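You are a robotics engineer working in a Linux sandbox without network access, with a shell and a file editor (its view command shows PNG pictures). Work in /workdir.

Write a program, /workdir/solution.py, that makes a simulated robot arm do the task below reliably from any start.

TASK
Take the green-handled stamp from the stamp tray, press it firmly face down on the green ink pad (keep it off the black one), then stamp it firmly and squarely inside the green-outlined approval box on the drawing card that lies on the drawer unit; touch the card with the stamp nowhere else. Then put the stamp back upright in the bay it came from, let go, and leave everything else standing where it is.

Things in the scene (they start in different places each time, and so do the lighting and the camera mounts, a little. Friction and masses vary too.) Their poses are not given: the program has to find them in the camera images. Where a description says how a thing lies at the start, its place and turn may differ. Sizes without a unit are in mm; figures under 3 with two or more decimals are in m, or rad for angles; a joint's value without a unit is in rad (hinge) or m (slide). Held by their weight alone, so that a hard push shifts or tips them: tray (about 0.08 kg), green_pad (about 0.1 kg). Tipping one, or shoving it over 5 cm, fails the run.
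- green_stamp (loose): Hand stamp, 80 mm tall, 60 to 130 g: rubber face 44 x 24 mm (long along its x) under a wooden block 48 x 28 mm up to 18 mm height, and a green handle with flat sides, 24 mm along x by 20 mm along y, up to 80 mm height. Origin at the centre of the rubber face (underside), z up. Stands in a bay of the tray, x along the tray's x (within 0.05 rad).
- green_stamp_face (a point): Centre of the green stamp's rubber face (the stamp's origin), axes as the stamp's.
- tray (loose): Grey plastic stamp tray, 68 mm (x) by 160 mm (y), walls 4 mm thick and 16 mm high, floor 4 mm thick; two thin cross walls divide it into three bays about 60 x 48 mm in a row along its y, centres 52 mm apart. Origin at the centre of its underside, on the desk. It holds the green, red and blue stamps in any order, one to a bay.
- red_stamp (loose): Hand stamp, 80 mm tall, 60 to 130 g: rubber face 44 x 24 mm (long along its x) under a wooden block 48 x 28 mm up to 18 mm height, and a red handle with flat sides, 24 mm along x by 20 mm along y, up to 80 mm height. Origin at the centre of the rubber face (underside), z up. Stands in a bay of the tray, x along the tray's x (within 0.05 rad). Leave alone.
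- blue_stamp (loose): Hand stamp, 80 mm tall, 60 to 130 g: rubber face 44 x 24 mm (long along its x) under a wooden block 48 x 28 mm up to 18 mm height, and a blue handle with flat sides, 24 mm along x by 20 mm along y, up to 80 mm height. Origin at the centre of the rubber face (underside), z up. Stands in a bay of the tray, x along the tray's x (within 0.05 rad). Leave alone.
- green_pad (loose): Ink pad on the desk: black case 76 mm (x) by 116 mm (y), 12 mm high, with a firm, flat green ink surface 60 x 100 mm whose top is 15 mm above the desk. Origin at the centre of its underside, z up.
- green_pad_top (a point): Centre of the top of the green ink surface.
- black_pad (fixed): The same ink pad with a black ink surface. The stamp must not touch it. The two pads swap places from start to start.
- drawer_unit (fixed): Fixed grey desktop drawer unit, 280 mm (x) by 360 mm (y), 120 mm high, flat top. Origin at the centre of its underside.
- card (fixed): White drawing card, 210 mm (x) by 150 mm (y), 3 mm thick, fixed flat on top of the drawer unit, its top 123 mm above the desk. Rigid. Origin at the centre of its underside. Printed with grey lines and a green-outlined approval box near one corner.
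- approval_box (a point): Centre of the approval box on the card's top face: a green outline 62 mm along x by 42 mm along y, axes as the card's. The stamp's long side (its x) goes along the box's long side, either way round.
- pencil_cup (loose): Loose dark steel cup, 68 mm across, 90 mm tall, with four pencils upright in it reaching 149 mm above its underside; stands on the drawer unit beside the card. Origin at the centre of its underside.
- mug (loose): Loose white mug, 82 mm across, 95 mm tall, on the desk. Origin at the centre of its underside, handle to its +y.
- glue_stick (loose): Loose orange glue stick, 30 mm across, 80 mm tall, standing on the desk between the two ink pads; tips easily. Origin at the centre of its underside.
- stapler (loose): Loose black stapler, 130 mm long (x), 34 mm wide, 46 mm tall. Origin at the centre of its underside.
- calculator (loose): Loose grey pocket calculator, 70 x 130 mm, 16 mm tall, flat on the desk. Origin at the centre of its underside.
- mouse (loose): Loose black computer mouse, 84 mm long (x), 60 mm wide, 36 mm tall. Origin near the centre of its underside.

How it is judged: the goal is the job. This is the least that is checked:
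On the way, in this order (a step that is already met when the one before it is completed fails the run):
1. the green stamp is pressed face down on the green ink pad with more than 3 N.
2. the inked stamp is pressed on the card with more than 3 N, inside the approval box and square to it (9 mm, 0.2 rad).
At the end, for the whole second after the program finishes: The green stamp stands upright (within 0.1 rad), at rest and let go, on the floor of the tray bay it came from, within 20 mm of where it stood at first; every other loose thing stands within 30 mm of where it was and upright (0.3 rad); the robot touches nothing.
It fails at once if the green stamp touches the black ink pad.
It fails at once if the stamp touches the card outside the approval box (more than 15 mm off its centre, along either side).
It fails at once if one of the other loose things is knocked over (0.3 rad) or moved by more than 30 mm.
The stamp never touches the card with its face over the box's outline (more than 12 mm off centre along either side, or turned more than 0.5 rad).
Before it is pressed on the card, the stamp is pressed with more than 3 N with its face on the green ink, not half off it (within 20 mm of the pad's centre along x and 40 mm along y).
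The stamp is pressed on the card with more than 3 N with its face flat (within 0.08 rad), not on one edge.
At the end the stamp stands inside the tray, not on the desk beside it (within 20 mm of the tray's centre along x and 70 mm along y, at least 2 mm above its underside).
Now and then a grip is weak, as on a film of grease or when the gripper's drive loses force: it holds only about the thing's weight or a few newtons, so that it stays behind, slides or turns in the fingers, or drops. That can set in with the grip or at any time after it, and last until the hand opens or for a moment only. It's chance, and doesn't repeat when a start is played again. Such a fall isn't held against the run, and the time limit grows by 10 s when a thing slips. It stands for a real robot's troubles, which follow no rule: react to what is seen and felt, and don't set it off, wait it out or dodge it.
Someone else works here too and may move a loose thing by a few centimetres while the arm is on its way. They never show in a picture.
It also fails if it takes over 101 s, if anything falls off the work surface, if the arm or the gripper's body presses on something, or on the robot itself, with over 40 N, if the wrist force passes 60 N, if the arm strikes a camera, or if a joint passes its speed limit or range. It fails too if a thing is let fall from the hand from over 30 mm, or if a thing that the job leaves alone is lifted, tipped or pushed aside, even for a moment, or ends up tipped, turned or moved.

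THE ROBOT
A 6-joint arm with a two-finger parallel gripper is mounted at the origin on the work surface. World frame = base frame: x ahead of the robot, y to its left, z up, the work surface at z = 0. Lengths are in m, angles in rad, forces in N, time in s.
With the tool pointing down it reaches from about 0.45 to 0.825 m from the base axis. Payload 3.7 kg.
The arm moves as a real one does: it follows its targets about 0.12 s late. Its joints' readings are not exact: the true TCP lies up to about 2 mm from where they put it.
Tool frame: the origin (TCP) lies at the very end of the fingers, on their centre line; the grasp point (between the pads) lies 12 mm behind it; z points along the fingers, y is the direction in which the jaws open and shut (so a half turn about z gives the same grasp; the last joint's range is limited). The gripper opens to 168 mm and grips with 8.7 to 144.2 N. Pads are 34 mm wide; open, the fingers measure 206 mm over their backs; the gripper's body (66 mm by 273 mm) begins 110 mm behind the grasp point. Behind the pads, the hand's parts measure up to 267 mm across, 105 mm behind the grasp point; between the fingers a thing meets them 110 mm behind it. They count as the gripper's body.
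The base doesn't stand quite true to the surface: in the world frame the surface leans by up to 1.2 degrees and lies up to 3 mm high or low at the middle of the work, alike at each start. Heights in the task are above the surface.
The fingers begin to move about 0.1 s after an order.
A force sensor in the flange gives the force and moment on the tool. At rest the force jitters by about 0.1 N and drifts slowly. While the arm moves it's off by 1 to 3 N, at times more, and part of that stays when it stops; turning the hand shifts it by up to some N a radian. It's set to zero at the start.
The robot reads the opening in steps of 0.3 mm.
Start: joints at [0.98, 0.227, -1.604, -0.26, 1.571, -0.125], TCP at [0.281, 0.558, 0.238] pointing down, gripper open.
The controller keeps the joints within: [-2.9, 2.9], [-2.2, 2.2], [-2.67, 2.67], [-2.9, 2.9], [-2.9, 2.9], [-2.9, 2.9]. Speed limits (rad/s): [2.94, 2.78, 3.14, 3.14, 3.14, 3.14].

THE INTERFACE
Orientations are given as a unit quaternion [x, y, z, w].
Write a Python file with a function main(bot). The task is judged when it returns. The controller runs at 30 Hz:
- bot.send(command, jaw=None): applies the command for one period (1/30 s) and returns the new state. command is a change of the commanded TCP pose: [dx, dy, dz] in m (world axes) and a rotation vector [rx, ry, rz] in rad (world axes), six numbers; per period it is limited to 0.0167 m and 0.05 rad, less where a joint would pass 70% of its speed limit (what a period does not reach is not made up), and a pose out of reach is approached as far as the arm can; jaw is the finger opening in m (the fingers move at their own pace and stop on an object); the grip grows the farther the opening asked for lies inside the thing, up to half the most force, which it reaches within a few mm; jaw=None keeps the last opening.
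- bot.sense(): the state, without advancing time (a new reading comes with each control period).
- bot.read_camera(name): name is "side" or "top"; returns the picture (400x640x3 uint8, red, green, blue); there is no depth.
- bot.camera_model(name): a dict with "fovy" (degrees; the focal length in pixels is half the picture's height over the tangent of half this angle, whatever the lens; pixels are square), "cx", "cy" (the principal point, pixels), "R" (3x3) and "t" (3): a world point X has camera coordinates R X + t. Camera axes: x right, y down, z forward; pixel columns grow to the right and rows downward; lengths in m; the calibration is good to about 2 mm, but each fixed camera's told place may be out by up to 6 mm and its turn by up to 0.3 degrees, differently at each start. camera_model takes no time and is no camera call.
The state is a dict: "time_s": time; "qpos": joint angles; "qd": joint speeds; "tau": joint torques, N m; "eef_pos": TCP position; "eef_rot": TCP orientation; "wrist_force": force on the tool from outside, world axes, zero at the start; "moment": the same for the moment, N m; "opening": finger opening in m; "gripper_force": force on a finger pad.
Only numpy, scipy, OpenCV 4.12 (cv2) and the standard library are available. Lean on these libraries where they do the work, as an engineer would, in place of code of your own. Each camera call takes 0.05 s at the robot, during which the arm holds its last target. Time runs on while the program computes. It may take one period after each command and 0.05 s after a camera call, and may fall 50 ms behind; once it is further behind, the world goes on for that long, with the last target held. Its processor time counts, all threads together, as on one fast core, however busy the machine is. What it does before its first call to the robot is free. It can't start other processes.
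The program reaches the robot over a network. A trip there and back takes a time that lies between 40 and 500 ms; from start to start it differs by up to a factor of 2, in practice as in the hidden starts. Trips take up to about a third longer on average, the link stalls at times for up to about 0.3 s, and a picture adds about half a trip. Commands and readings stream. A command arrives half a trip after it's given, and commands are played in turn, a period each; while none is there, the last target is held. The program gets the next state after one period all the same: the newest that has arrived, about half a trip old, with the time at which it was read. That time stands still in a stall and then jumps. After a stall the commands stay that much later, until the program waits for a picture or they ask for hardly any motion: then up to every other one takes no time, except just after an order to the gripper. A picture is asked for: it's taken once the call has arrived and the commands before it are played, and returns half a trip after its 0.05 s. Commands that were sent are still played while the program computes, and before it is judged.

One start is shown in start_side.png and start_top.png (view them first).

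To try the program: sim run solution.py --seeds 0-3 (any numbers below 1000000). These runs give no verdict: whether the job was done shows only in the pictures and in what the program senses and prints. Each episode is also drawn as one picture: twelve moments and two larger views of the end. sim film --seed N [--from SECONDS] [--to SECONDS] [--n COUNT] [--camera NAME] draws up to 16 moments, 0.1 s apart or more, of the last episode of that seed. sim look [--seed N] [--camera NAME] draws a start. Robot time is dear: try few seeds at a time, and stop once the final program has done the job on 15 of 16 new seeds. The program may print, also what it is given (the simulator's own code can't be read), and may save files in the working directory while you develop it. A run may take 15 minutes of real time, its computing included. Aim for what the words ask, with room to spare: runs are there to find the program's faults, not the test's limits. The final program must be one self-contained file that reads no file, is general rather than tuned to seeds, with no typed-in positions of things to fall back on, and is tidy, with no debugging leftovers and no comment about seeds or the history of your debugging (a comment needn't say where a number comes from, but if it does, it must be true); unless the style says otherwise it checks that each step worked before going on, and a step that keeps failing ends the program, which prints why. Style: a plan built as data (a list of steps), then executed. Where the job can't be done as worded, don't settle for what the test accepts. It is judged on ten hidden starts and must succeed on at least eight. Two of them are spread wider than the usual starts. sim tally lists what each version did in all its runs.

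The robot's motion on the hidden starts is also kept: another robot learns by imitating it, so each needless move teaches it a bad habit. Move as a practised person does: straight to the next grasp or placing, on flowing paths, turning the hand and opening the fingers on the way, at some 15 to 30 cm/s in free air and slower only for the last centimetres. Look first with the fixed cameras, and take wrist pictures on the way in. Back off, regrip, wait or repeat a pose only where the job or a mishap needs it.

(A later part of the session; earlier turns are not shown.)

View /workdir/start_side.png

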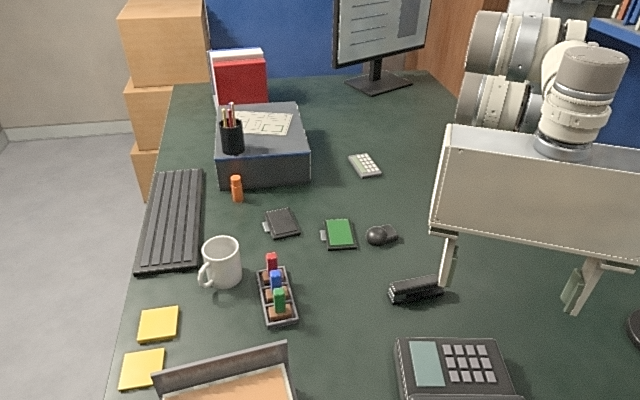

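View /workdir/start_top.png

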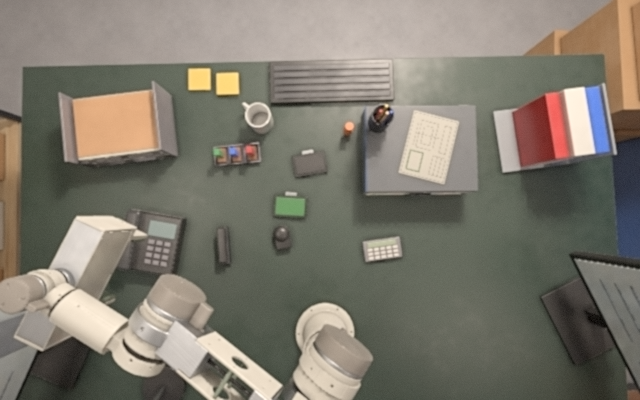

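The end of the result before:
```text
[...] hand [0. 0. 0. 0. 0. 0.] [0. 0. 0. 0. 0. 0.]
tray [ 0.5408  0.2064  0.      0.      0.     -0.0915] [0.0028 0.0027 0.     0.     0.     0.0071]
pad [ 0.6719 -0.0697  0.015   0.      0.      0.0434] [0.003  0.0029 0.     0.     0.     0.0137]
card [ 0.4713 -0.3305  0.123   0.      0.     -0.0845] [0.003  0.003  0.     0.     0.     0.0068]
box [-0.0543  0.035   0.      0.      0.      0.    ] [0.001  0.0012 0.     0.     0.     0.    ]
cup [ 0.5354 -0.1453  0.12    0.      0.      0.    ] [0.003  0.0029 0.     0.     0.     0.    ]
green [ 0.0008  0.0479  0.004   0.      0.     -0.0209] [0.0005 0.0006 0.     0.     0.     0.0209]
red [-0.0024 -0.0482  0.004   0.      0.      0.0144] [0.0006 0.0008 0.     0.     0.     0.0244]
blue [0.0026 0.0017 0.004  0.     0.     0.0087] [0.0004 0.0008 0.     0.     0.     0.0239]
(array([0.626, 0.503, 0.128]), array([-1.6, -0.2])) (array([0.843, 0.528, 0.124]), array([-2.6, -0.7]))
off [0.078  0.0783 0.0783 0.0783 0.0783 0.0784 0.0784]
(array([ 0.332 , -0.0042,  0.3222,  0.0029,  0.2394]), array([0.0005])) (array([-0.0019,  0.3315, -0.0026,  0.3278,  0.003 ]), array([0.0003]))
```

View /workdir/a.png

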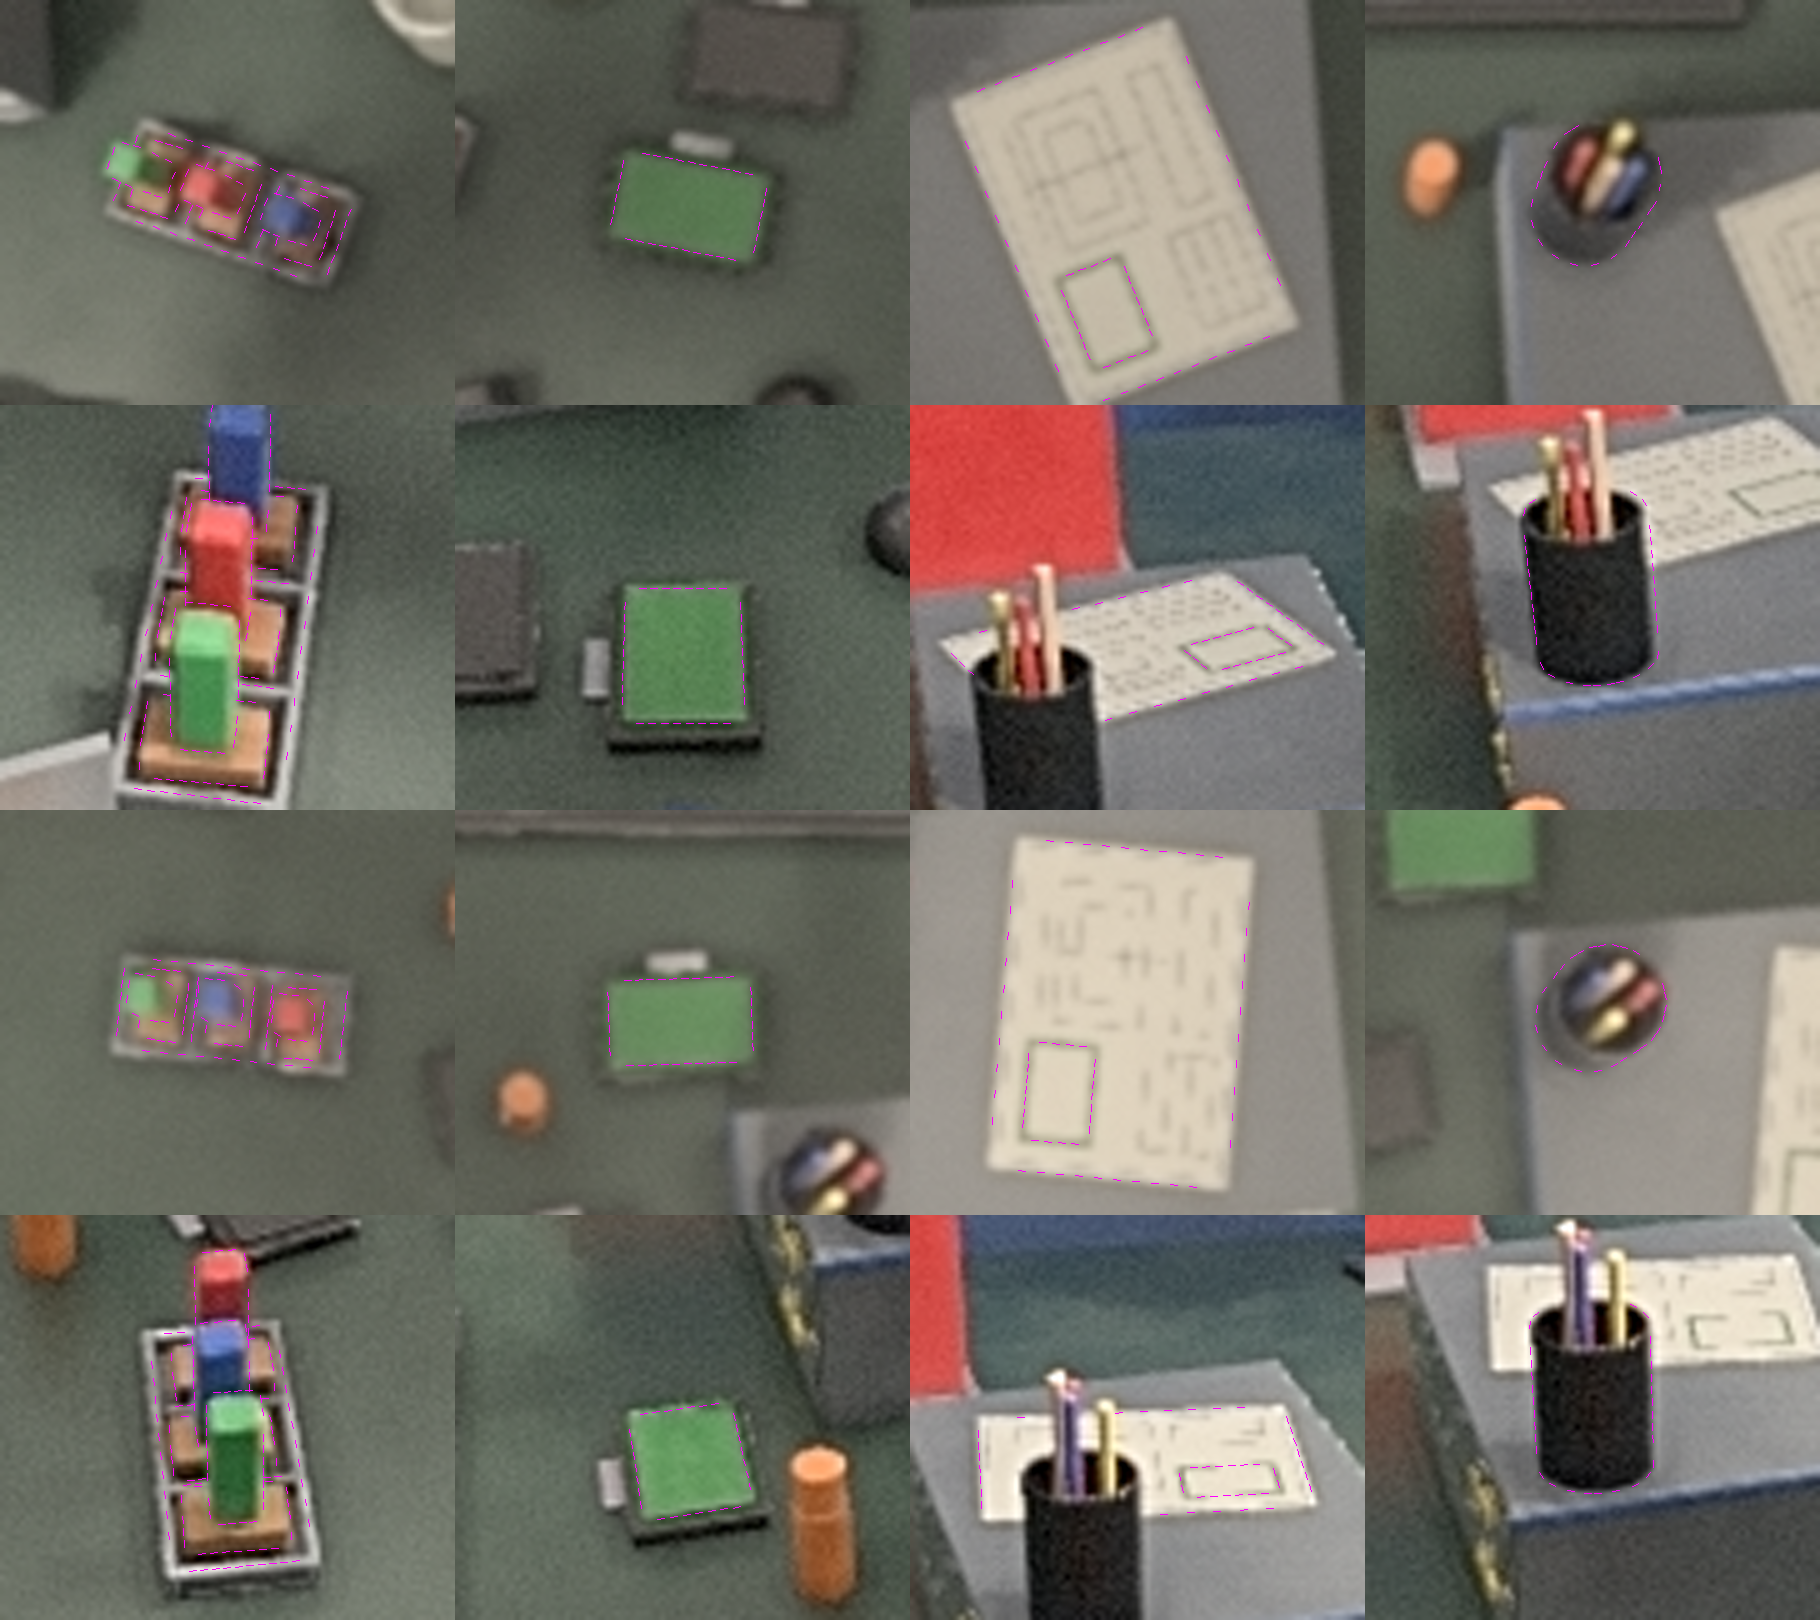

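```bash
cd /workdir; cat > part2.py <<'E'


# ---------------------------------------------------------------- moving

SPEED = 0.28
ACCELERATION = 0.7
TURN_RATE = 1.2


def rounded(corners):
    """A dense path through the first and last point that cuts the corners between."""
    corners = np.array(corners, float)
    legs = np.diff(corners, axis=0)
    lengths = np.maximum(np.linalg.norm(legs, axis=1), 1e-6)
    share = np.full(len(legs), 0.5)
    share[[0, -1]] = 1.0
    upright = np.abs(legs[:, 2]) > 0.7 * lengths
    cuts = legs * np.minimum(share, np.where(upright, 0.07, 0.14) / lengths)[:, None]
    t = np.linspace(0, 1, 60)[:, None]
    bends = [corners[i] - (1 - t) ** 2 * cuts[i - 1] + t ** 2 * cuts[i] for i in range(1, len(legs))]
    points = np.vstack([corners[0], *bends, corners[-1]])
    run = distances(points)
    return resample(np.linspace(0, run[-1], max(int(run[-1] / 0.002), 8)), run, points)


def distances(points):
    return np.r_[0, np.cumsum(np.linalg.norm(np.diff(points, axis=0), axis=1))]


def resample(at, known, rows):
    return np.column_stack([np.interp(at, known, column) for column in rows.T])


def arch(start, goal, cruise, cup):
    """The shortest path up, across at the cruising height and down that keeps off the pencil cup."""
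    across = np.cross(UP, goal - start)
    across /= max(np.linalg.norm(across), 1e-6)
    room = min(0.11, *(np.linalg.norm((end - cup)[:2]) - 0.004 for end in (start, goal)))
    paths = []
    for detour in [[]] + [[cup + side * across] for side in np.linspace(-0.24, 0.24, 25)]:
        path = rounded([start, *([*point[:2], cruise] for point in [start, *detour, goal]), goal])
        if np.linalg.norm((path - cup)[:, :2], axis=1).min() >= room and within_reach(path, 0.04).all():
            if not detour:
                return path
            paths.append(path)
    if paths:
        return min(paths, key=lambda path: distances(path)[-1])
    high = PENCIL_TOP + 0.1
    return rounded([start, [*start[:2], high], [*goal[:2], high], goal])


def timed(path, turn, speed):
    """Rows of (x, y, z, share of the turn made), one per period, from rest to rest."""
    run = distances(path)
    level = distances(path[:, :2])
    share = level / level[-1] if level[-1] > 0.03 else np.minimum(2 * run / max(run[-1], 1e-9), 1)
    share = share * share * (3 - 2 * share)
    step = max(run[-1] / (len(path) - 1), 1e-6)
    bend = np.linalg.norm(np.gradient(np.gradient(path, axis=0), axis=0), axis=1) / step ** 2
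    limit = np.minimum(np.sqrt(1.3 * ACCELERATION / (bend + 1e-6)),
                       TURN_RATE * step / (turn * np.gradient(share) + 1e-9)).clip(max=speed)
    limit[[0, -1]] = 0
    for i in range(1, len(limit)):
        limit[i] = min(limit[i], np.sqrt(limit[i - 1] ** 2 + 2 * ACCELERATION * step))
    for i in range(len(limit) - 2, -1, -1):
        limit[i] = min(limit[i], np.sqrt(limit[i + 1] ** 2 + 2 * ACCELERATION * step))
    times = np.r_[0, np.cumsum(2 * step / (limit[1:] + limit[:-1]))]
    rows = resample(np.arange(-2 * PERIOD, times[-1] + 4 * PERIOD, PERIOD), times, np.c_[path, share])
    return uniform_filter1d(rows, 7, axis=0, mode="nearest")


def heading(yaw):
    return Rotation.from_rotvec(yaw * UP)


def last_joint(pos, yaw):
    """The last joint's angle with the hand upright at this place and heading."""
    return np.arctan2(pos[1], pos[0]) - np.arcsin(WRIST_OFFSET / np.hypot(pos[0], pos[1])) - np.pi / 2 - yaw


class Arm:
    """The arm in desk coordinates; pos, yaw and lean are what has been commanded."""

    def __init__(self, bot):
        self.bot = bot
        self.state = bot.sense()
        self.pos = self.seen_pos
        self.yaw, pitch, roll = self.seen_rot.as_euler("ZYX")
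        self.lean = np.array([pitch, roll])
        self.jaw = None

    @property
    def seen_pos(self):
        return DESK_ROT.inv().apply(self.state["eef_pos"] - DESK_POS)

    @property
    def seen_rot(self):
        return DESK_ROT.inv() * Rotation.from_quat(self.state["eef_rot"]) * TOOL_TO_HAND

    @property
    def push(self):
        return self.state["wrist_force"][2]

    def step(self, pos=None, angles=None):
        """One period towards a position and (yaw, pitch, roll); without them, hold still."""
        command = np.zeros(6)
        if pos is not None:
            command[:3], self.pos = DESK_ROT.apply(pos - self.pos), np.array(pos)
        if angles is not None:
            turn = Rotation.from_euler("ZYX", angles) * Rotation.from_euler("ZYX", [self.yaw, *self.lean]).inv()
            command[3:], self.yaw, self.lean = DESK_ROT.apply(turn.as_rotvec()), angles[0], np.array(angles[1:])
        self.state = self.bot.send(command, self.jaw)

    def follow(self, path, yaw=None, lean=(0.0, 0.0), speed=SPEED, watch=None):
        """Run along a path, turning on the way. If watch() raises, brake before passing that on."""
        first = np.array([self.yaw, *self.lean])
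        turn = np.array([self.yaw if yaw is None else yaw, *lean]) - first
        rows = timed(path, np.abs(turn).sum(), speed)
        for i, row in enumerate(rows):
            self.step(row[:3], first + row[3] * turn)
            try:
                if watch:
                    watch()
            except StepFailed:
                for row in resample(i + np.cumsum(np.linspace(0.85, 0.1, 6)), np.arange(len(rows)), rows):
                    self.step(row[:3], first + row[3] * turn)
                raise

    def wait(self, done, seconds):
        """Hold still until done() or for at most this long; returns done()."""
        for _ in range(round(seconds / PERIOD)):
            if done():
                return True
            self.step()
        return done()

    def picture(self, name):
        image = self.bot.read_camera(name)
        self.state = self.bot.sense()
        return Picture(name, image, self.bot.camera_model(name))
E
cat > part3.py <<'E'


# ---------------------------------------------------------------- the job

GRIP_HEIGHT = 0.048             # of the finger tips above the stamp's face
JAW_OPEN = 0.052
JAW_SHUT = HANDLE_WIDTH - 0.001
HOVER = {"pad": 0.070, "box": 0.040, "bay": 0.115}      # of the face above each target, for a look
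CRUISE = {"pad": 0.140, "box": 0.190, "bay": 0.175}     # of the face above the desk, on the way there


class Job:
    def __init__(self, bot):
        self.arm = Arm(bot)
        self.scene = None
        self.bay = None
        self.flip = 0.0
        self.rest_push = 0.0

    def target(self, name):
        scene = self.scene
        if name == "bay":
            rot, pos = scene.pose("tray")
            return pos + rot @ [0, self.bay * BAY_PITCH, TRAY_FLOOR], scene.place("tray")[1]
        return scene.place(name)

    def look(self):
        arm, scene = self.arm, self.scene
        for _ in range(3):
            arm.step()
        picture = arm.picture("side")
        self.rest_push = arm.push
        self.reading = arm.seen_pos
        scene.put("hand", arm.seen_pos, arm.yaw, [0.001, 0.001, 0.001, 0, 0, 0], shape=hand_shape(arm.state["opening"]))
        scene.fit(picture, ["hand"], scene.align(picture, ["hand"]))
        return picture

    def track(self, picture, names):
        scene = self.scene
        state, _ = scene.search([picture], names, grid(0.06, 0.06, 0.003), np.linspace(-0.3, 0.3, 5))
        state, match = scene.search([picture], names, grid(0.005, 0.005, 0.001), np.linspace(-0.09, 0.09, 5), state)
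        change = (state - scene.mean)[scene.slot[names[0]]]
        print(names[0], "match", round(match, 2), change.round(4))
        if np.linalg.norm(change[:2]) > 0.006:
            scene.loosen(names[0], flat_sigma(0.05, 0.3))
        scene.fit(picture, names, state)

    def survey(self):
        self.scene, self.bay = survey(self.arm.picture("top"), self.arm.picture("side"))

    def reach(self):
        arm = self.arm
        pos, yaw = self.scene.place("green")
        arm.jaw = JAW_OPEN
        arm.follow(rounded([arm.pos, pos + 0.17 * UP, pos + 0.11 * UP]), yaw)
        self.track(self.look(), ("tray",) + STAMPS)

    def grasp(self):
        arm, scene = self.arm, self.scene
        pos, yaw = scene.place("green")
        goal = pos + GRIP_HEIGHT * UP
        goal[:2] -= (scene["hand"][:3] - self.reading)[:2]
        arm.follow(rounded([arm.pos, [*goal[:2], arm.pos[2] - 0.015], goal]), yaw, speed=0.15)
        arm.jaw = JAW_SHUT
        arm.wait(lambda: arm.state["gripper_force"] > 5, 1.5)
        arm.wait(lambda: False, 0.3)
        print("grip", arm.state["gripper_force"], arm.state["opening"], arm.state["wrist_force"])
        scene.put("green", -GRIP_HEIGHT * UP, 0, [0.0003, 0.0015, 0.001, 0, 0, 0], parent="hand")

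    def carry(self, name):
        arm, scene = self.arm, self.scene
        pos, yaw = self.target(name)
        lift = GRIP_HEIGHT * UP
        arm.follow(arch(arm.pos - lift, pos + HOVER[name] * UP, CRUISE[name], scene.place("cup")[0]) + lift, yaw)
        picture = self.look()
        scene.fit(picture, ["green"])
        if name == "box":
            scene.fit(picture, ["card", "box"])
        else:
            self.track(picture, ("pad",) if name == "pad" else ("tray", "red", "blue"))
        print(name, "in hand", scene["green"].round(4), "hand", (scene["hand"][:3] - self.reading).round(4), scene["side"].round(4))

    def press(self, name, firm):
        arm, scene = self.arm, self.scene
        pos, yaw = self.target(name)
        goal = self.reading + pos - scene.place("green")[0]
        goal[2] = pos[2] + GRIP_HEIGHT
        arm.follow(rounded([arm.pos, [*goal[:2], (arm.pos[2] + goal[2]) / 2], goal + 0.004 * UP]), yaw, speed=0.15)
        lead, held, touched = 0.0008, 0, False
        while held < 10 and arm.seen_pos[2] > goal[2] - 0.008:
            push = arm.push - self.rest_push
            if push > 4 and not touched:
                touched = True
                print(name, "contact", pos.round(3), round((arm.seen_pos[2] - goal[2]) * 1000, 2), "t", arm.state["time_s"])
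            held += push > firm
            z = arm.pos[2] if push > firm else np.clip(arm.seen_pos[2] - lead, arm.pos[2] - 0.0002, arm.pos[2])
            lead += 0.00001 * touched
            arm.step([*arm.pos[:2], z])
        print(name, "end", (arm.state["wrist_force"]).round(1), round((arm.seen_pos[2] - goal[2]) * 1000, 2), "t", arm.state["time_s"])

    def release(self):
        arm = self.arm
        arm.jaw = JAW_OPEN
        arm.wait(lambda: arm.state["opening"] > 0.03, 1.5)
        arm.follow(rounded([arm.pos, arm.pos + 0.09 * UP]))
        self.look()


def main(bot):
    job = Job(bot)
    job.survey(); job.reach(); job.grasp()
    job.carry("pad"); job.press("pad", 25)
    job.carry("box"); job.press("box", 15)
    job.carry("bay"); job.press("bay", 4)
    job.release()
E
cat > logger.py <<'E'


# ---- development logger (not part of the solution)
import pickle as _pk, time as _tm
_main = main
class _Bot:
    def __init__(s, b): s.b=b; s.log=[]; s.pics=[]; s.cmd=b.sense()['eef_pos'].copy()
    def sense(s): return s.b.sense()
    def camera_model(s,n): return s.b.camera_model(n)
    def send(s,c,j=None):
        st=s.b.send(c,j); s.cmd=s.cmd+c[:3]; s.log.append((s.cmd,j,st)); return st
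    def read_camera(s,n):
        im=s.b.read_camera(n); s.pics.append(dict(name=n,im=im,m=s.b.camera_model(n),s=s.b.sense(),i=len(s.log))); return im
_fit=Scene.fit; _B=[]
def _f(self,picture,names,state=None):
    r=_fit(self,picture,names,state)
    _B[0].pics[-1]['scene']=dict(mean=self.mean.copy(),cov=self.cov.copy(),parent=dict(self.parent),hand=_B[0].pics[-1]['s']['opening'])
    return r
Scene.fit=_f
def main(bot):
    b=_Bot(bot); _B.append(b)
    try: _main(b)
    finally:
        f='/workdir/runs/r%d.pkl'%(_tm.time()*1000%1e9); _pk.dump((b.log,b.pics),open(f,'wb')); print(f)
E
mkdir -p runs; cat part1.py part2.py part3.py logger.py > dev.py; sim run dev.py --seeds 0
```

```text
seed 0: ran (45.13 s, 0.31 s of it while the program computed)
  peaks (forces smoothed over 0.04 s; joint_speed as a share of its limit): {'wrist_N': 25.92, 'joint_speed': 0.33}
  printed:
    tray match 0.53 [0. 0. 0. 0. 0. 0.]
    grip 35.9268593788147 0.02373 [-0.93063747  0.30316699 -0.27510813]
    pad match 0.48 [0. 0. 0. 0. 0. 0.]
    pad in hand [-0.      0.0004 -0.0483  0.      0.      0.    ] hand [-0.      0.0002 -0.0003] [ 0.0007  0.0019  0.0041 -0.0001 -0.0005 -0.0004]
    pad contact [0.509 0.139 0.015] 0.87 t 12.45
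    pad end [-7.5 -0.1 25.1] 0.78 t 19.9417
    box in hand [-0.0001  0.0005 -0.0484  0.      0.      0.    ] hand [-0.0004  0.0001 -0.0003] [ 0.0006  0.002   0.0042 -0.0001  0.     -0.0001]
    box contact [ 0.51  -0.317  0.123] 0.23 t 28.9917
    box end [-12.7   3.5  14.4] 0.19 t 32.1
    tray match 0.58 [0. 0. 0. 0. 0. 0.]
    bay in hand [-0.0001 -0.0003 -0.0484  0.      0.      0.    ] hand [-0.0002 -0.0006  0.0007] [ 0.0011  0.0027  0.0047  0.     -0.0003  0.0002]
    bay contact [0.577 0.422 0.004] 0.86 t 41.775
    bay end [-2.2 -0.7  5.6] 0.84 t 42.1083
    /workdir/runs/r214560847.pkl
seed 0 drawn, picture: /workdir/pics/film_11_0.png
1 run
```

```bash
cd /workdir; python3 -c "import matplotlib" ; cat > an.py <<'E'
import pickle,sys,glob,os,numpy as np,cv2
np.set_printoptions(precision=4,suppress=True,linewidth=150)
def load(f=None):
    f=f or max(glob.glob('runs/*.pkl'),key=os.path.getmtime)
    log,pics=pickle.load(open(f,'rb'))
    g=lambda k:np.array([l[2][k] for l in log])
    return dict(C=np.array([l[0] for l in log]),J=[l[1] for l in log],T=g('time_s'),E=g('eef_pos'),F=g('wrist_force'),M=g('moment'),O=g('opening'),G=g('gripper_force'),Q=g('qpos')),pics
def dump(d,t0,t1,k=1):
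    for i in np.where((d['T']>=t0)&(d['T']<=t1))[0][::k]:
        print('%4d %6.2f cz %7.2f ez %7.2f'%(i,d['T'][i],d['C'][i,2]*1e3,d['E'][i,2]*1e3),'dxy',((d['C'][i]-d['E'][i])[:2]*1e3).round(1),'F',d['F'][i].round(1),'o %.1f g %.1f'%(d['O'][i]*1e3,d['G'][i]),d['J'][i])
E
python3 -c "
from an import *
d,p=load(); dump(d,0,8,4); dump(d,8,21,6);dump(d,24,33,8)"
```

View /workdir/pics/film_11_0.png

```text
   0   0.70 cz  237.97 ez  237.99 dxy [ 0.1 -0.1] F [-0.3 -0.1  0.1] o 168.1 g 0.0 0.052
   4   0.84 cz  237.31 ez  237.99 dxy [ 2.8 -1.3] F [ 0.1 -0.1 -0.2] o 168.1 g 0.0 0.052
   8   0.97 cz  234.62 ez  237.99 dxy [13.9 -6.3] F [-0.2  0.2 -0.2] o 165.4 g 0.0 0.052
  12   1.11 cz  229.25 ez  238.36 dxy [ 33.4 -15.6] F [-1.2  0.7 -0.3] o 147.5 g 0.0 0.052
  16   1.24 cz  221.82 ez  236.65 dxy [ 53.  -25.1] F [-2.6  1.5  0.4] o 126.8 g 0.0 0.052
  20   1.38 cz  213.75 ez  230.78 dxy [ 64.6 -29.9] F [-1.6  1.9 -1.1] o 105.8 g 0.0 0.052
  24   1.50 cz  205.66 ez  223.22 dxy [ 70.  -31.7] F [-0.6  1.5 -0.3] o 86.4 g 0.0 0.052
  28   1.64 cz  197.53 ez  214.09 dxy [ 68.2 -30.3] F [0.2 0.2 1.8] o 64.4 g 0.0 0.052
  32   1.77 cz  188.54 ez  205.95 dxy [ 67.8 -30. ] F [-1.2  1.5 -0.5] o 52.9 g 0.0 0.052
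  36   1.91 cz  176.94 ez  197.78 dxy [ 66.9 -29.6] F [-0.4 -0.3  0.1] o 52.2 g 0.0 0.052
  40   2.03 cz  160.75 ez  189.53 dxy [ 66.2 -29.4] F [0.2 0.8 0.5] o 51.9 g 0.0 0.052
  44   2.17 cz  139.58 ez  177.67 dxy [ 55.2 -24.7] F [-2.4  0.2  0.5] o 51.9 g 0.0 0.052
  48   2.31 cz  119.45 ez  161.89 dxy [ 35.9 -16.1] F [-0.6  1.   2. ] o 51.9 g 0.0 0.052
  52   2.44 cz  108.09 ez  140.37 dxy [14.5 -5.6] F [ 0.3  0.6 -0.9] o 51.9 g 0.0 0.052
  56   2.57 cz  105.32 ez  119.96 dxy [3.4 0.6] F [ 0.3 -1.1 -1. ] o 51.9 g 0.0 0.052
  60   2.70 cz  105.22 ez  108.31 dxy [0.3 1. ] F [-1.1  0.4 -2.2] o 51.9 g 0.0 0.052
  64   3.20 cz  103.45 ez  106.89 dxy [-0.5 -0.4] F [-1.2 -0.1 -0. ] o 51.9 g 0.0 0.052
  68   3.33 cz   94.11 ez  106.29 dxy [-1.1  0. ] F [-1.1  0.1 -0.1] o 51.9 g 0.0 0.052
  72   3.47 cz   76.37 ez  104.51 dxy [-2.   0.2] F [-1.7  0.5  0.8] o 51.9 g 0.0 0.052
  76   3.60 cz   57.66 ez   96.22 dxy [-2.3 -0.2] F [-1.9  0.2  0.5] o 51.9 g 0.0 0.052
  80   3.73 cz   46.16 ez   78.05 dxy [-0.9 -0.4] F [-1.4  0.3  0.1] o 51.9 g 0.0 0.052
  84   3.87 cz   43.32 ez   57.81 dxy [0.6 0.1] F [-1.   0.4 -1.5] o 51.9 g 0.0 0.052
  88   4.00 cz   43.21 ez   44.98 dxy [1.2 0.5] F [-2.3  0.7 -1.9] o 51.9 g 0.0 0.023
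  92   4.13 cz   43.21 ez   43.23 dxy [0.3 0. ] F [-1.  -0.6  0.5] o 51.9 g 0.0 0.023
  96   4.27 cz   43.21 ez   43.86 dxy [-0.2 -0.3] F [-1.2  0.2 -0.2] o 41.4 g 0.0 0.023
 100   4.40 cz   43.21 ez   44.12 dxy [-0.3 -0.3] F [-1.2  0.1  0.1] o 25.1 g 0.2 0.023
 104   4.53 cz   43.21 ez   44.13 dxy [-0.3 -0.3] F [-1.4  0.4 -1.2] o 23.7 g 35.9 0.023
 108   4.66 cz   43.21 ez   44.13 dxy [-0.3 -0.3] F [-1.3  0.2 -0.7] o 23.7 g 35.9 0.023
 112   4.80 cz   43.34 ez   44.12 dxy [-0.3 -0.3] F [-0.7  0.4 -0.2] o 23.7 g 35.9 0.023
 116   4.93 cz   46.38 ez   44.11 dxy [-0.3 -0.3] F [-0.9  0.4 -0.1] o 23.7 g 35.9 0.023
 120   5.07 cz   58.78 ez   44.13 dxy [-0.2 -0.1] F [-1.   0.2 -0.2] o 23.7 g 35.9 0.023
 124   5.20 cz   83.53 ez   45.01 dxy [1.3 1.1] F [-1.8 -0.5 -3. ] o 23.7 g 35.9 0.023
 128   5.33 cz  115.02 ez   56.12 dxy [1.5 0. ] F [-1.6 -0.  -3.8] o 23.7 g 35.9 0.023
 132   5.47 cz  142.37 ez   81.26 dxy [ -2.1 -11. ] F [-2.1  0.2 -2.2] o 23.7 g 35.9 0.023
 136   5.60 cz  162.22 ez  113.52 dxy [ -8.2 -35.2] F [-1.5  1.6  0. ] o 23.7 g 35.9 0.023
 140   5.73 cz  174.13 ez  142.30 dxy [-14.2 -60.2] F [0.1 1.8 1.8] o 23.7 g 35.9 0.023
 144   5.87 cz  179.54 ez  162.75 dxy [-17.4 -73. ] F [-0.8  0.5  0.2] o 23.7 g 35.9 0.023
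 148   6.00 cz  181.31 ez  175.82 dxy [-18.2 -76.1] F [-0.1  1.5  0.7] o 23.7 g 35.9 0.023
 152   6.13 cz  180.82 ez  182.24 dxy [-18.6 -76.2] F [-2.6  0.  -0.1] o 23.7 g 35.9 0.023
 156   6.27 cz  177.24 ez  184.06 dxy [-18.6 -75.9] F [-3.3 -0.6 -0.6] o 23.7 g 35.9 0.023
 160   6.40 cz  167.96 ez  183.53 dxy [-18.1 -73.6] F [-2.4  0.3 -1.5] o 23.7 g 35.9 0.023
 164   6.53 cz  152.16 ez  180.39 dxy [-15.5 -61.7] F [-3.6 -1.1  0.1] o 23.7 g 35.9 0.023
 168   6.67 cz  136.75 ez  172.22 dxy [-10.3 -36.9] F [-1.  -1.2 -0.2] o 23.7 g 35.9 0.023
 172   6.80 cz  129.69 ez  157.70 dxy [ -5.1 -13. ] F [-2.8 -2.2 -1.2] o 23.7 g 35.9 0.023
 176   6.93 cz  128.72 ez  141.84 dxy [-1.8 -2. ] F [-2.3 -0.9 -1. ] o 23.7 g 35.9 0.023
 180   7.35 cz  128.59 ez  130.02 dxy [-0.6 -0.4] F [-1.7  0.7 -0.5] o 23.7 g 35.9 0.023
 184   7.48 cz  125.55 ez  129.78 dxy [-0.4 -0.4] F [-1.7  0.4 -1. ] o 23.7 g 35.9 0.023
 188   7.62 cz  113.69 ez  129.65 dxy [-0.4 -0.8] F [-1.9  0.4 -0.6] o 23.7 g 35.9 0.023
 192   7.75 cz   94.82 ez  127.12 dxy [-1.  -1.3] F [-2.4  0.4  0.4] o 23.7 g 35.9 0.023
 196   7.88 cz   76.30 ez  116.09 dxy [-1.2 -1.6] F [-2.1  0.6  1.3] o 23.7 g 35.9 0.023
 200   8.01 cz   65.36 ez   98.35 dxy [-0.7 -1.2] F [-2.6 -0.4 -0.8] o 23.7 g 35.9 0.023
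 206   8.22 cz   62.74 ez   69.38 dxy [ 1.4 -0.4] F [-2.9  0.5 -1.8] o 23.7 g 35.9 0.023
 212   8.42 cz   62.14 ez   62.52 dxy [ 0.7 -0.2] F [-2.3  0.1 -0.4] o 23.7 g 35.9 0.023
 218   8.62 cz   61.94 ez   63.94 dxy [-0.7 -0.3] F [-2.3 -0.4 -0.9] o 23.7 g 35.9 0.023
 224   8.82 cz   61.94 ez   63.29 dxy [-0.5 -0.2] F [-2.4  0.4 -1.5] o 23.7 g 35.9 0.023
 230   9.02 cz   61.92 ez   62.66 dxy [-0.2 -0.2] F [-2.2  0.2 -0.7] o 23.7 g 35.9 0.023
 236   9.22 cz   61.75 ez   62.53 dxy [-0.2 -0.2] F [-2.4 -0.2 -0.7] o 23.7 g 35.9 0.023
 242   9.42 cz   61.55 ez   62.33 dxy [-0.1 -0.2] F [-2.2  0.1 -1. ] o 23.7 g 35.9 0.023
 248   9.62 cz   61.39 ez   62.14 dxy [-0.1 -0.2] F [-2.1 -0.  -0.8] o 23.7 g 35.9 0.023
 254   9.82 cz   61.19 ez   61.95 dxy [-0.1 -0.2] F [-2.1  0.  -1. ] o 23.7 g 35.9 0.023
 260  10.02 cz   61.01 ez   61.79 dxy [-0.1 -0.2] F [-2.5 -0.2 -0.6] o 23.7 g 35.9 0.023
 266  10.21 cz   60.80 ez   61.55 dxy [-0.1 -0.2] F [-2.2  0.  -0.8] o 23.7 g 35.9 0.023
 272  10.42 cz   60.63 ez   61.41 dxy [-0.1 -0.2] F [-2.3 -0.1 -0.4] o 23.7 g 35.9 0.023
 278  10.62 cz   60.38 ez   61.16 dxy [-0.1 -0.2] F [-2.2  0.  -0.5] o 23.7 g 35.9 0.023
 284  10.82 cz   60.27 ez   61.02 dxy [-0.1 -0.2] F [-2.2 -0.  -0.7] o 23.7 g 35.9 0.023
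 290  11.02 cz   59.98 ez   60.77 dxy [-0.1 -0.2] F [-2.1  0.  -0.8] o 23.7 g 35.9 0.023
 296  11.22 cz   59.87 ez   60.59 dxy [-0.1 -0.2] F [-2.5  0.3 -1.4] o 23.7 g 35.9 0.023
 302  11.42 cz   59.60 ez   60.40 dxy [-0.1 -0.2] F [-2.5 -0.3 -0.9] o 23.7 g 35.9 0.023
 308  11.62 cz   59.43 ez   60.18 dxy [-0.1 -0.2] F [-2.5  0.1 -1. ] o 23.7 g 35.9 0.023
 314  11.82 cz   59.24 ez   60.04 dxy [-0.1 -0.2] F [-2.  -0.1 -1.1] o 23.7 g 35.9 0.023
 320  12.02 cz   59.03 ez   59.75 dxy [-0.1 -0.2] F [-2.   0.1 -1.2] o 23.7 g 35.9 0.023
 326  12.22 cz   58.87 ez   59.65 dxy [-0.1 -0.2] F [-2.3  0.3 -0.9] o 23.7 g 35.9 0.023
 332  12.41 cz   58.80 ez   59.59 dxy [-0.3 -0.2] F [-3.5  0.2  2.9] o 23.7 g 35.9 0.023
 338  12.62 cz   58.76 ez   59.60 dxy [-0.4 -0.2] F [-3.3  0.1  5. ] o 23.7 g 35.9 0.023
 344  12.82 cz   58.70 ez   59.58 dxy [-0.4 -0.2] F [-3.6  0.1  5.3] o 23.7 g 35.8 0.023
 350  13.02 cz   58.63 ez   59.58 dxy [-0.5 -0.3] F [-3.4  0.2  6.4] o 23.7 g 35.8 0.023
 356  13.22 cz   58.54 ez   59.57 dxy [-0.5 -0.3] F [-3.8  0.   6.9] o 23.7 g 35.8 0.023
 362  13.42 cz   58.52 ez   59.58 dxy [-0.6 -0.3] F [-4.1  0.1  7.4] o 23.7 g 35.8 0.023
 368  13.62 cz   58.44 ez   59.58 dxy [-0.6 -0.3] F [-4.1  0.1  8. ] o 23.7 g 35.8 0.023
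 374  13.82 cz   58.38 ez   59.58 dxy [-0.7 -0.3] F [-3.9 -0.1  8.5] o 23.7 g 35.8 0.023
 380  14.02 cz   58.32 ez   59.56 dxy [-0.7 -0.3] F [-4.4  0.   9.3] o 23.7 g 35.8 0.023
 386  14.21 cz   58.25 ez   59.57 dxy [-0.8 -0.3] F [-4.5  0.   9.9] o 23.7 g 35.8 0.023
 392  14.42 cz   58.18 ez   59.56 dxy [-0.9 -0.3] F [-4.6  0.4 10.5] o 23.7 g 35.8 0.023
 398  14.62 cz   58.14 ez   59.55 dxy [-0.9 -0.3] F [-4.7 -0.  10.9] o 23.7 g 35.8 0.023
 404  14.82 cz   58.07 ez   59.57 dxy [-1.  -0.3] F [-5.  -0.1 11.2] o 23.7 g 35.8 0.023
 410  15.02 cz   58.01 ez   59.56 dxy [-1.  -0.3] F [-5.3 -0.1 11.8] o 23.7 g 35.8 0.023
 416  15.22 cz   57.95 ez   59.56 dxy [-1.1 -0.4] F [-5.1 -0.1 12.4] o 23.7 g 35.8 0.023
 422  15.42 cz   57.88 ez   59.57 dxy [-1.2 -0.4] F [-5.8 -0.3 13. ] o 23.7 g 35.8 0.023
 428  15.61 cz   57.83 ez   59.55 dxy [-1.2 -0.4] F [-5.6 -0.3 13.2] o 23.7 g 35.8 0.023
 434  15.82 cz   57.76 ez   59.55 dxy [-1.3 -0.4] F [-5.5 -0.3 14.1] o 23.7 g 35.8 0.023
 440  16.02 cz   57.70 ez   59.54 dxy [-1.3 -0.4] F [-5.6 -0.  14.5] o 23.7 g 35.8 0.023
 446  16.22 cz   57.64 ez   59.55 dxy [-1.4 -0.4] F [-5.7 -0.1 15.1] o 23.7 g 35.8 0.023
 452  16.40 cz   57.58 ez   59.54 dxy [-1.4 -0.4] F [-6.  -0.2 15.5] o 23.7 g 35.8 0.023
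 458  16.62 cz   57.52 ez   59.54 dxy [-1.5 -0.4] F [-5.8 -0.1 16.4] o 23.7 g 35.8 0.023
 464  16.82 cz   57.46 ez   59.53 dxy [-1.6 -0.4] F [-5.8  0.1 16.5] o 23.7 g 35.8 0.023
 470  17.02 cz   57.39 ez   59.55 dxy [-1.6 -0.4] F [-5.9  0.1 17.1] o 23.7 g 35.8 0.023
 476  17.21 cz   57.33 ez   59.53 dxy [-1.7 -0.4] F [-5.9 -0.  17.6] o 23.7 g 35.8 0.023
 482  17.42 cz   57.27 ez   59.53 dxy [-1.8 -0.4] F [-6.4 -0.3 18.1] o 23.7 g 35.8 0.023
 488  17.62 cz   57.20 ez   59.54 dxy [-1.8 -0.4] F [-6.4 -0.3 18.6] o 23.7 g 35.8 0.023
 494  17.82 cz   57.14 ez   59.54 dxy [-1.9 -0.5] F [-6.8 -0.4 19.5] o 23.7 g 35.8 0.023
 500  18.02 cz   57.08 ez   59.52 dxy [-1.9 -0.5] F [-7.  -0.2 19.6] o 23.7 g 35.8 0.023
 506  18.22 cz   57.02 ez   59.53 dxy [-2.  -0.5] F [-6.6 -0.3 20.5] o 23.7 g 35.8 0.023
 512  18.42 cz   56.96 ez   59.52 dxy [-2.  -0.5] F [-6.8 -0.3 20.8] o 23.7 g 35.8 0.023
 518  18.62 cz   56.90 ez   59.54 dxy [-2.1 -0.5] F [-7.1 -0.4 21.8] o 23.7 g 35.8 0.023
 524  18.82 cz   56.84 ez   59.52 dxy [-2.2 -0.5] F [-7.2 -0.1 22.2] o 23.7 g 35.8 0.023
 530  19.02 cz   56.77 ez   59.53 dxy [-2.2 -0.5] F [-7.1 -0.6 22.6] o 23.7 g 35.8 0.023
 536  19.22 cz   56.71 ez   59.53 dxy [-2.3 -0.5] F [-7.1 -0.1 23.1] o 23.7 g 35.8 0.023
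 542  19.42 cz   56.66 ez   59.52 dxy [-2.4 -0.5] F [-7.3 -0.5 24. ] o 23.7 g 35.8 0.023
 548  19.62 cz   56.58 ez   59.52 dxy [-2.4 -0.5] F [-7.3 -0.3 24.5] o 23.7 g 35.8 0.023
 554  19.82 cz   56.58 ez   59.50 dxy [-2.5 -0.5] F [-7.6 -0.4 25.1] o 23.7 g 35.8 0.023
 560  20.02 cz   56.96 ez   59.52 dxy [-2.5 -0.5] F [-7.5 -0.2 25.1] o 23.7 g 35.8 0.023
 566  20.22 cz   67.91 ez   59.50 dxy [-2.4 -0.4] F [-7.6 -0.3 25.3] o 23.7 g 35.8 0.023
 572  20.42 cz  104.92 ez   60.06 dxy [1.7 0.7] F [-2.3  0.2 -3.1] o 23.7 g 35.9 0.023
 578  20.62 cz  158.00 ez   84.94 dxy [3.1 1.1] F [-1.3  0.  -3.6] o 23.7 g 35.9 0.023
 584  20.82 cz  200.32 ez  136.70 dxy [  0.9 -14.2] F [-2.7 -0.  -1.6] o 23.7 g 35.9 0.023
 671  24.00 cz  177.35 ez  177.30 dxy [ 0.7 -0.8] F [-6.4 -1.5 -2.3] o 23.7 g 35.9 0.023
 679  24.27 cz  176.75 ez  178.08 dxy [-0.3  0. ] F [-5.7 -1.3 -0.6] o 23.7 g 35.9 0.023
 687  24.53 cz  176.75 ez  177.74 dxy [-0.2 -0.1] F [-5.8 -1.6 -0.7] o 23.7 g 35.9 0.023
 695  24.80 cz  176.75 ez  177.67 dxy [-0.2 -0.1] F [-5.8 -0.9 -0.6] o 23.7 g 35.9 0.023
 703  25.07 cz  176.52 ez  177.29 dxy [-0.1 -0.1] F [-5.8 -1.3 -0.6] o 23.7 g 35.9 0.023
 711  25.33 cz  176.26 ez  177.01 dxy [-0.1 -0.2] F [-6.  -1.3 -1. ] o 23.7 g 35.9 0.023
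 719  25.60 cz  176.05 ez  176.77 dxy [-0.1 -0.2] F [-5.9 -1.7 -0.8] o 23.7 g 35.9 0.023
 727  25.87 cz  175.80 ez  176.56 dxy [-0.1 -0.2] F [-6.1 -1.4 -0.5] o 23.7 g 35.9 0.023
 735  26.13 cz  175.47 ez  176.26 dxy [-0.1 -0.1] F [-6.1 -1.4 -0.7] o 23.7 g 35.9 0.023
 743  26.40 cz  175.21 ez  175.96 dxy [-0.1 -0.1] F [-6.  -1.5 -0.4] o 23.7 g 35.9 0.023
 751  26.67 cz  174.97 ez  175.72 dxy [-0.1 -0.2] F [-6.  -1.5 -0.7] o 23.7 g 35.9 0.023
 759  26.92 cz  174.70 ez  175.50 dxy [-0.1 -0.2] F [-6.  -1.6 -0.7] o 23.7 g 35.9 0.023
 767  27.20 cz  174.43 ez  175.24 dxy [-0.1 -0.2] F [-6.1 -1.8 -0.7] o 23.7 g 35.9 0.023
 775  27.47 cz  174.43 ez  175.19 dxy [-0.1 -0.1] F [-6.  -1.4 -0.5] o 23.7 g 35.9 0.023
 783  27.73 cz  174.02 ez  174.86 dxy [-0.1 -0.2] F [-6.1 -1.2 -0.7] o 23.7 g 35.9 0.023
 791  28.00 cz  173.66 ez  174.45 dxy [-0.1 -0.2] F [-6.2 -1.3 -0.6] o 23.7 g 35.9 0.023
 799  28.27 cz  173.52 ez  174.22 dxy [-0.1 -0.2] F [-6.3 -1.1 -1.2] o 23.7 g 35.9 0.023
 807  28.53 cz  173.28 ez  174.10 dxy [-0.1 -0.1] F [-5.9 -1.3 -0.3] o 23.7 g 35.9 0.023
 815  28.80 cz  172.97 ez  173.82 dxy [-0.1 -0.2] F [-6.  -0.9  0.1] o 23.7 g 35.9 0.023
 823  29.07 cz  172.93 ez  173.78 dxy [-0.2 -0.1] F [-8.6 -0.2  4.6] o 23.7 g 35.9 0.023
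 831  29.33 cz  172.90 ez  173.76 dxy [-0.2 -0.1] F [-8.9  0.2  5.7] o 23.7 g 35.9 0.023
 839  29.59 cz  172.78 ez  173.78 dxy [-0.3 -0. ] F [-9.9  0.8  7.2] o 23.7 g 35.8 0.023
 847  29.87 cz  172.71 ez  173.76 dxy [-0.3  0. ] F [-10.    1.2   8.1] o 23.7 g 35.8 0.023
 855  30.13 cz  172.63 ez  173.75 dxy [-0.3  0. ] F [-10.6   1.3   8.4] o 23.7 g 35.8 0.023
 863  30.40 cz  172.55 ez  173.74 dxy [-0.3  0. ] F [-10.8   1.7   9.4] o 23.7 g 35.8 0.023
 871  30.67 cz  172.47 ez  173.75 dxy [-0.4  0. ] F [-11.5   2.   10.7] o 23.7 g 35.8 0.023
 879  30.93 cz  172.39 ez  173.77 dxy [-0.4  0.1] F [-11.5   2.4  11.4] o 23.7 g 35.8 0.023
 887  31.20 cz  172.29 ez  173.75 dxy [-0.5  0.1] F [-12.    2.7  12.2] o 23.7 g 35.8 0.023
 895  31.47 cz  172.22 ez  173.76 dxy [-0.5  0.2] F [-13.    3.2  13.1] o 23.7 g 35.8 0.023
 903  31.73 cz  172.14 ez  173.74 dxy [-0.5  0.2] F [-13.4   3.8  15.1] o 23.7 g 35.7 0.023
 911  32.00 cz  172.07 ez  173.74 dxy [-0.6  0.2] F [-12.6   3.6  14.5] o 23.7 g 35.8 0.023
 919  32.27 cz  175.21 ez  173.74 dxy [-0.6  0.6] F [-13.6   3.7  15.3] o 23.7 g 35.8 0.023
 927  32.53 cz  203.08 ez  173.99 dxy [ 2.7 20.7] F [-5.9 -1.9 -2.4] o 23.7 g 35.9 0.023
 935  32.80 cz  221.48 ez  201.02 dxy [ 6.8 68.9] F [-6.9 -3.2 -1.5] o 23.7 g 35.9 0.023
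Traceback (most recent call last):
  File "<string>", line 1, in <module>
    import matplotlib
ModuleNotFoundError: No module named 'matplotlib'
```

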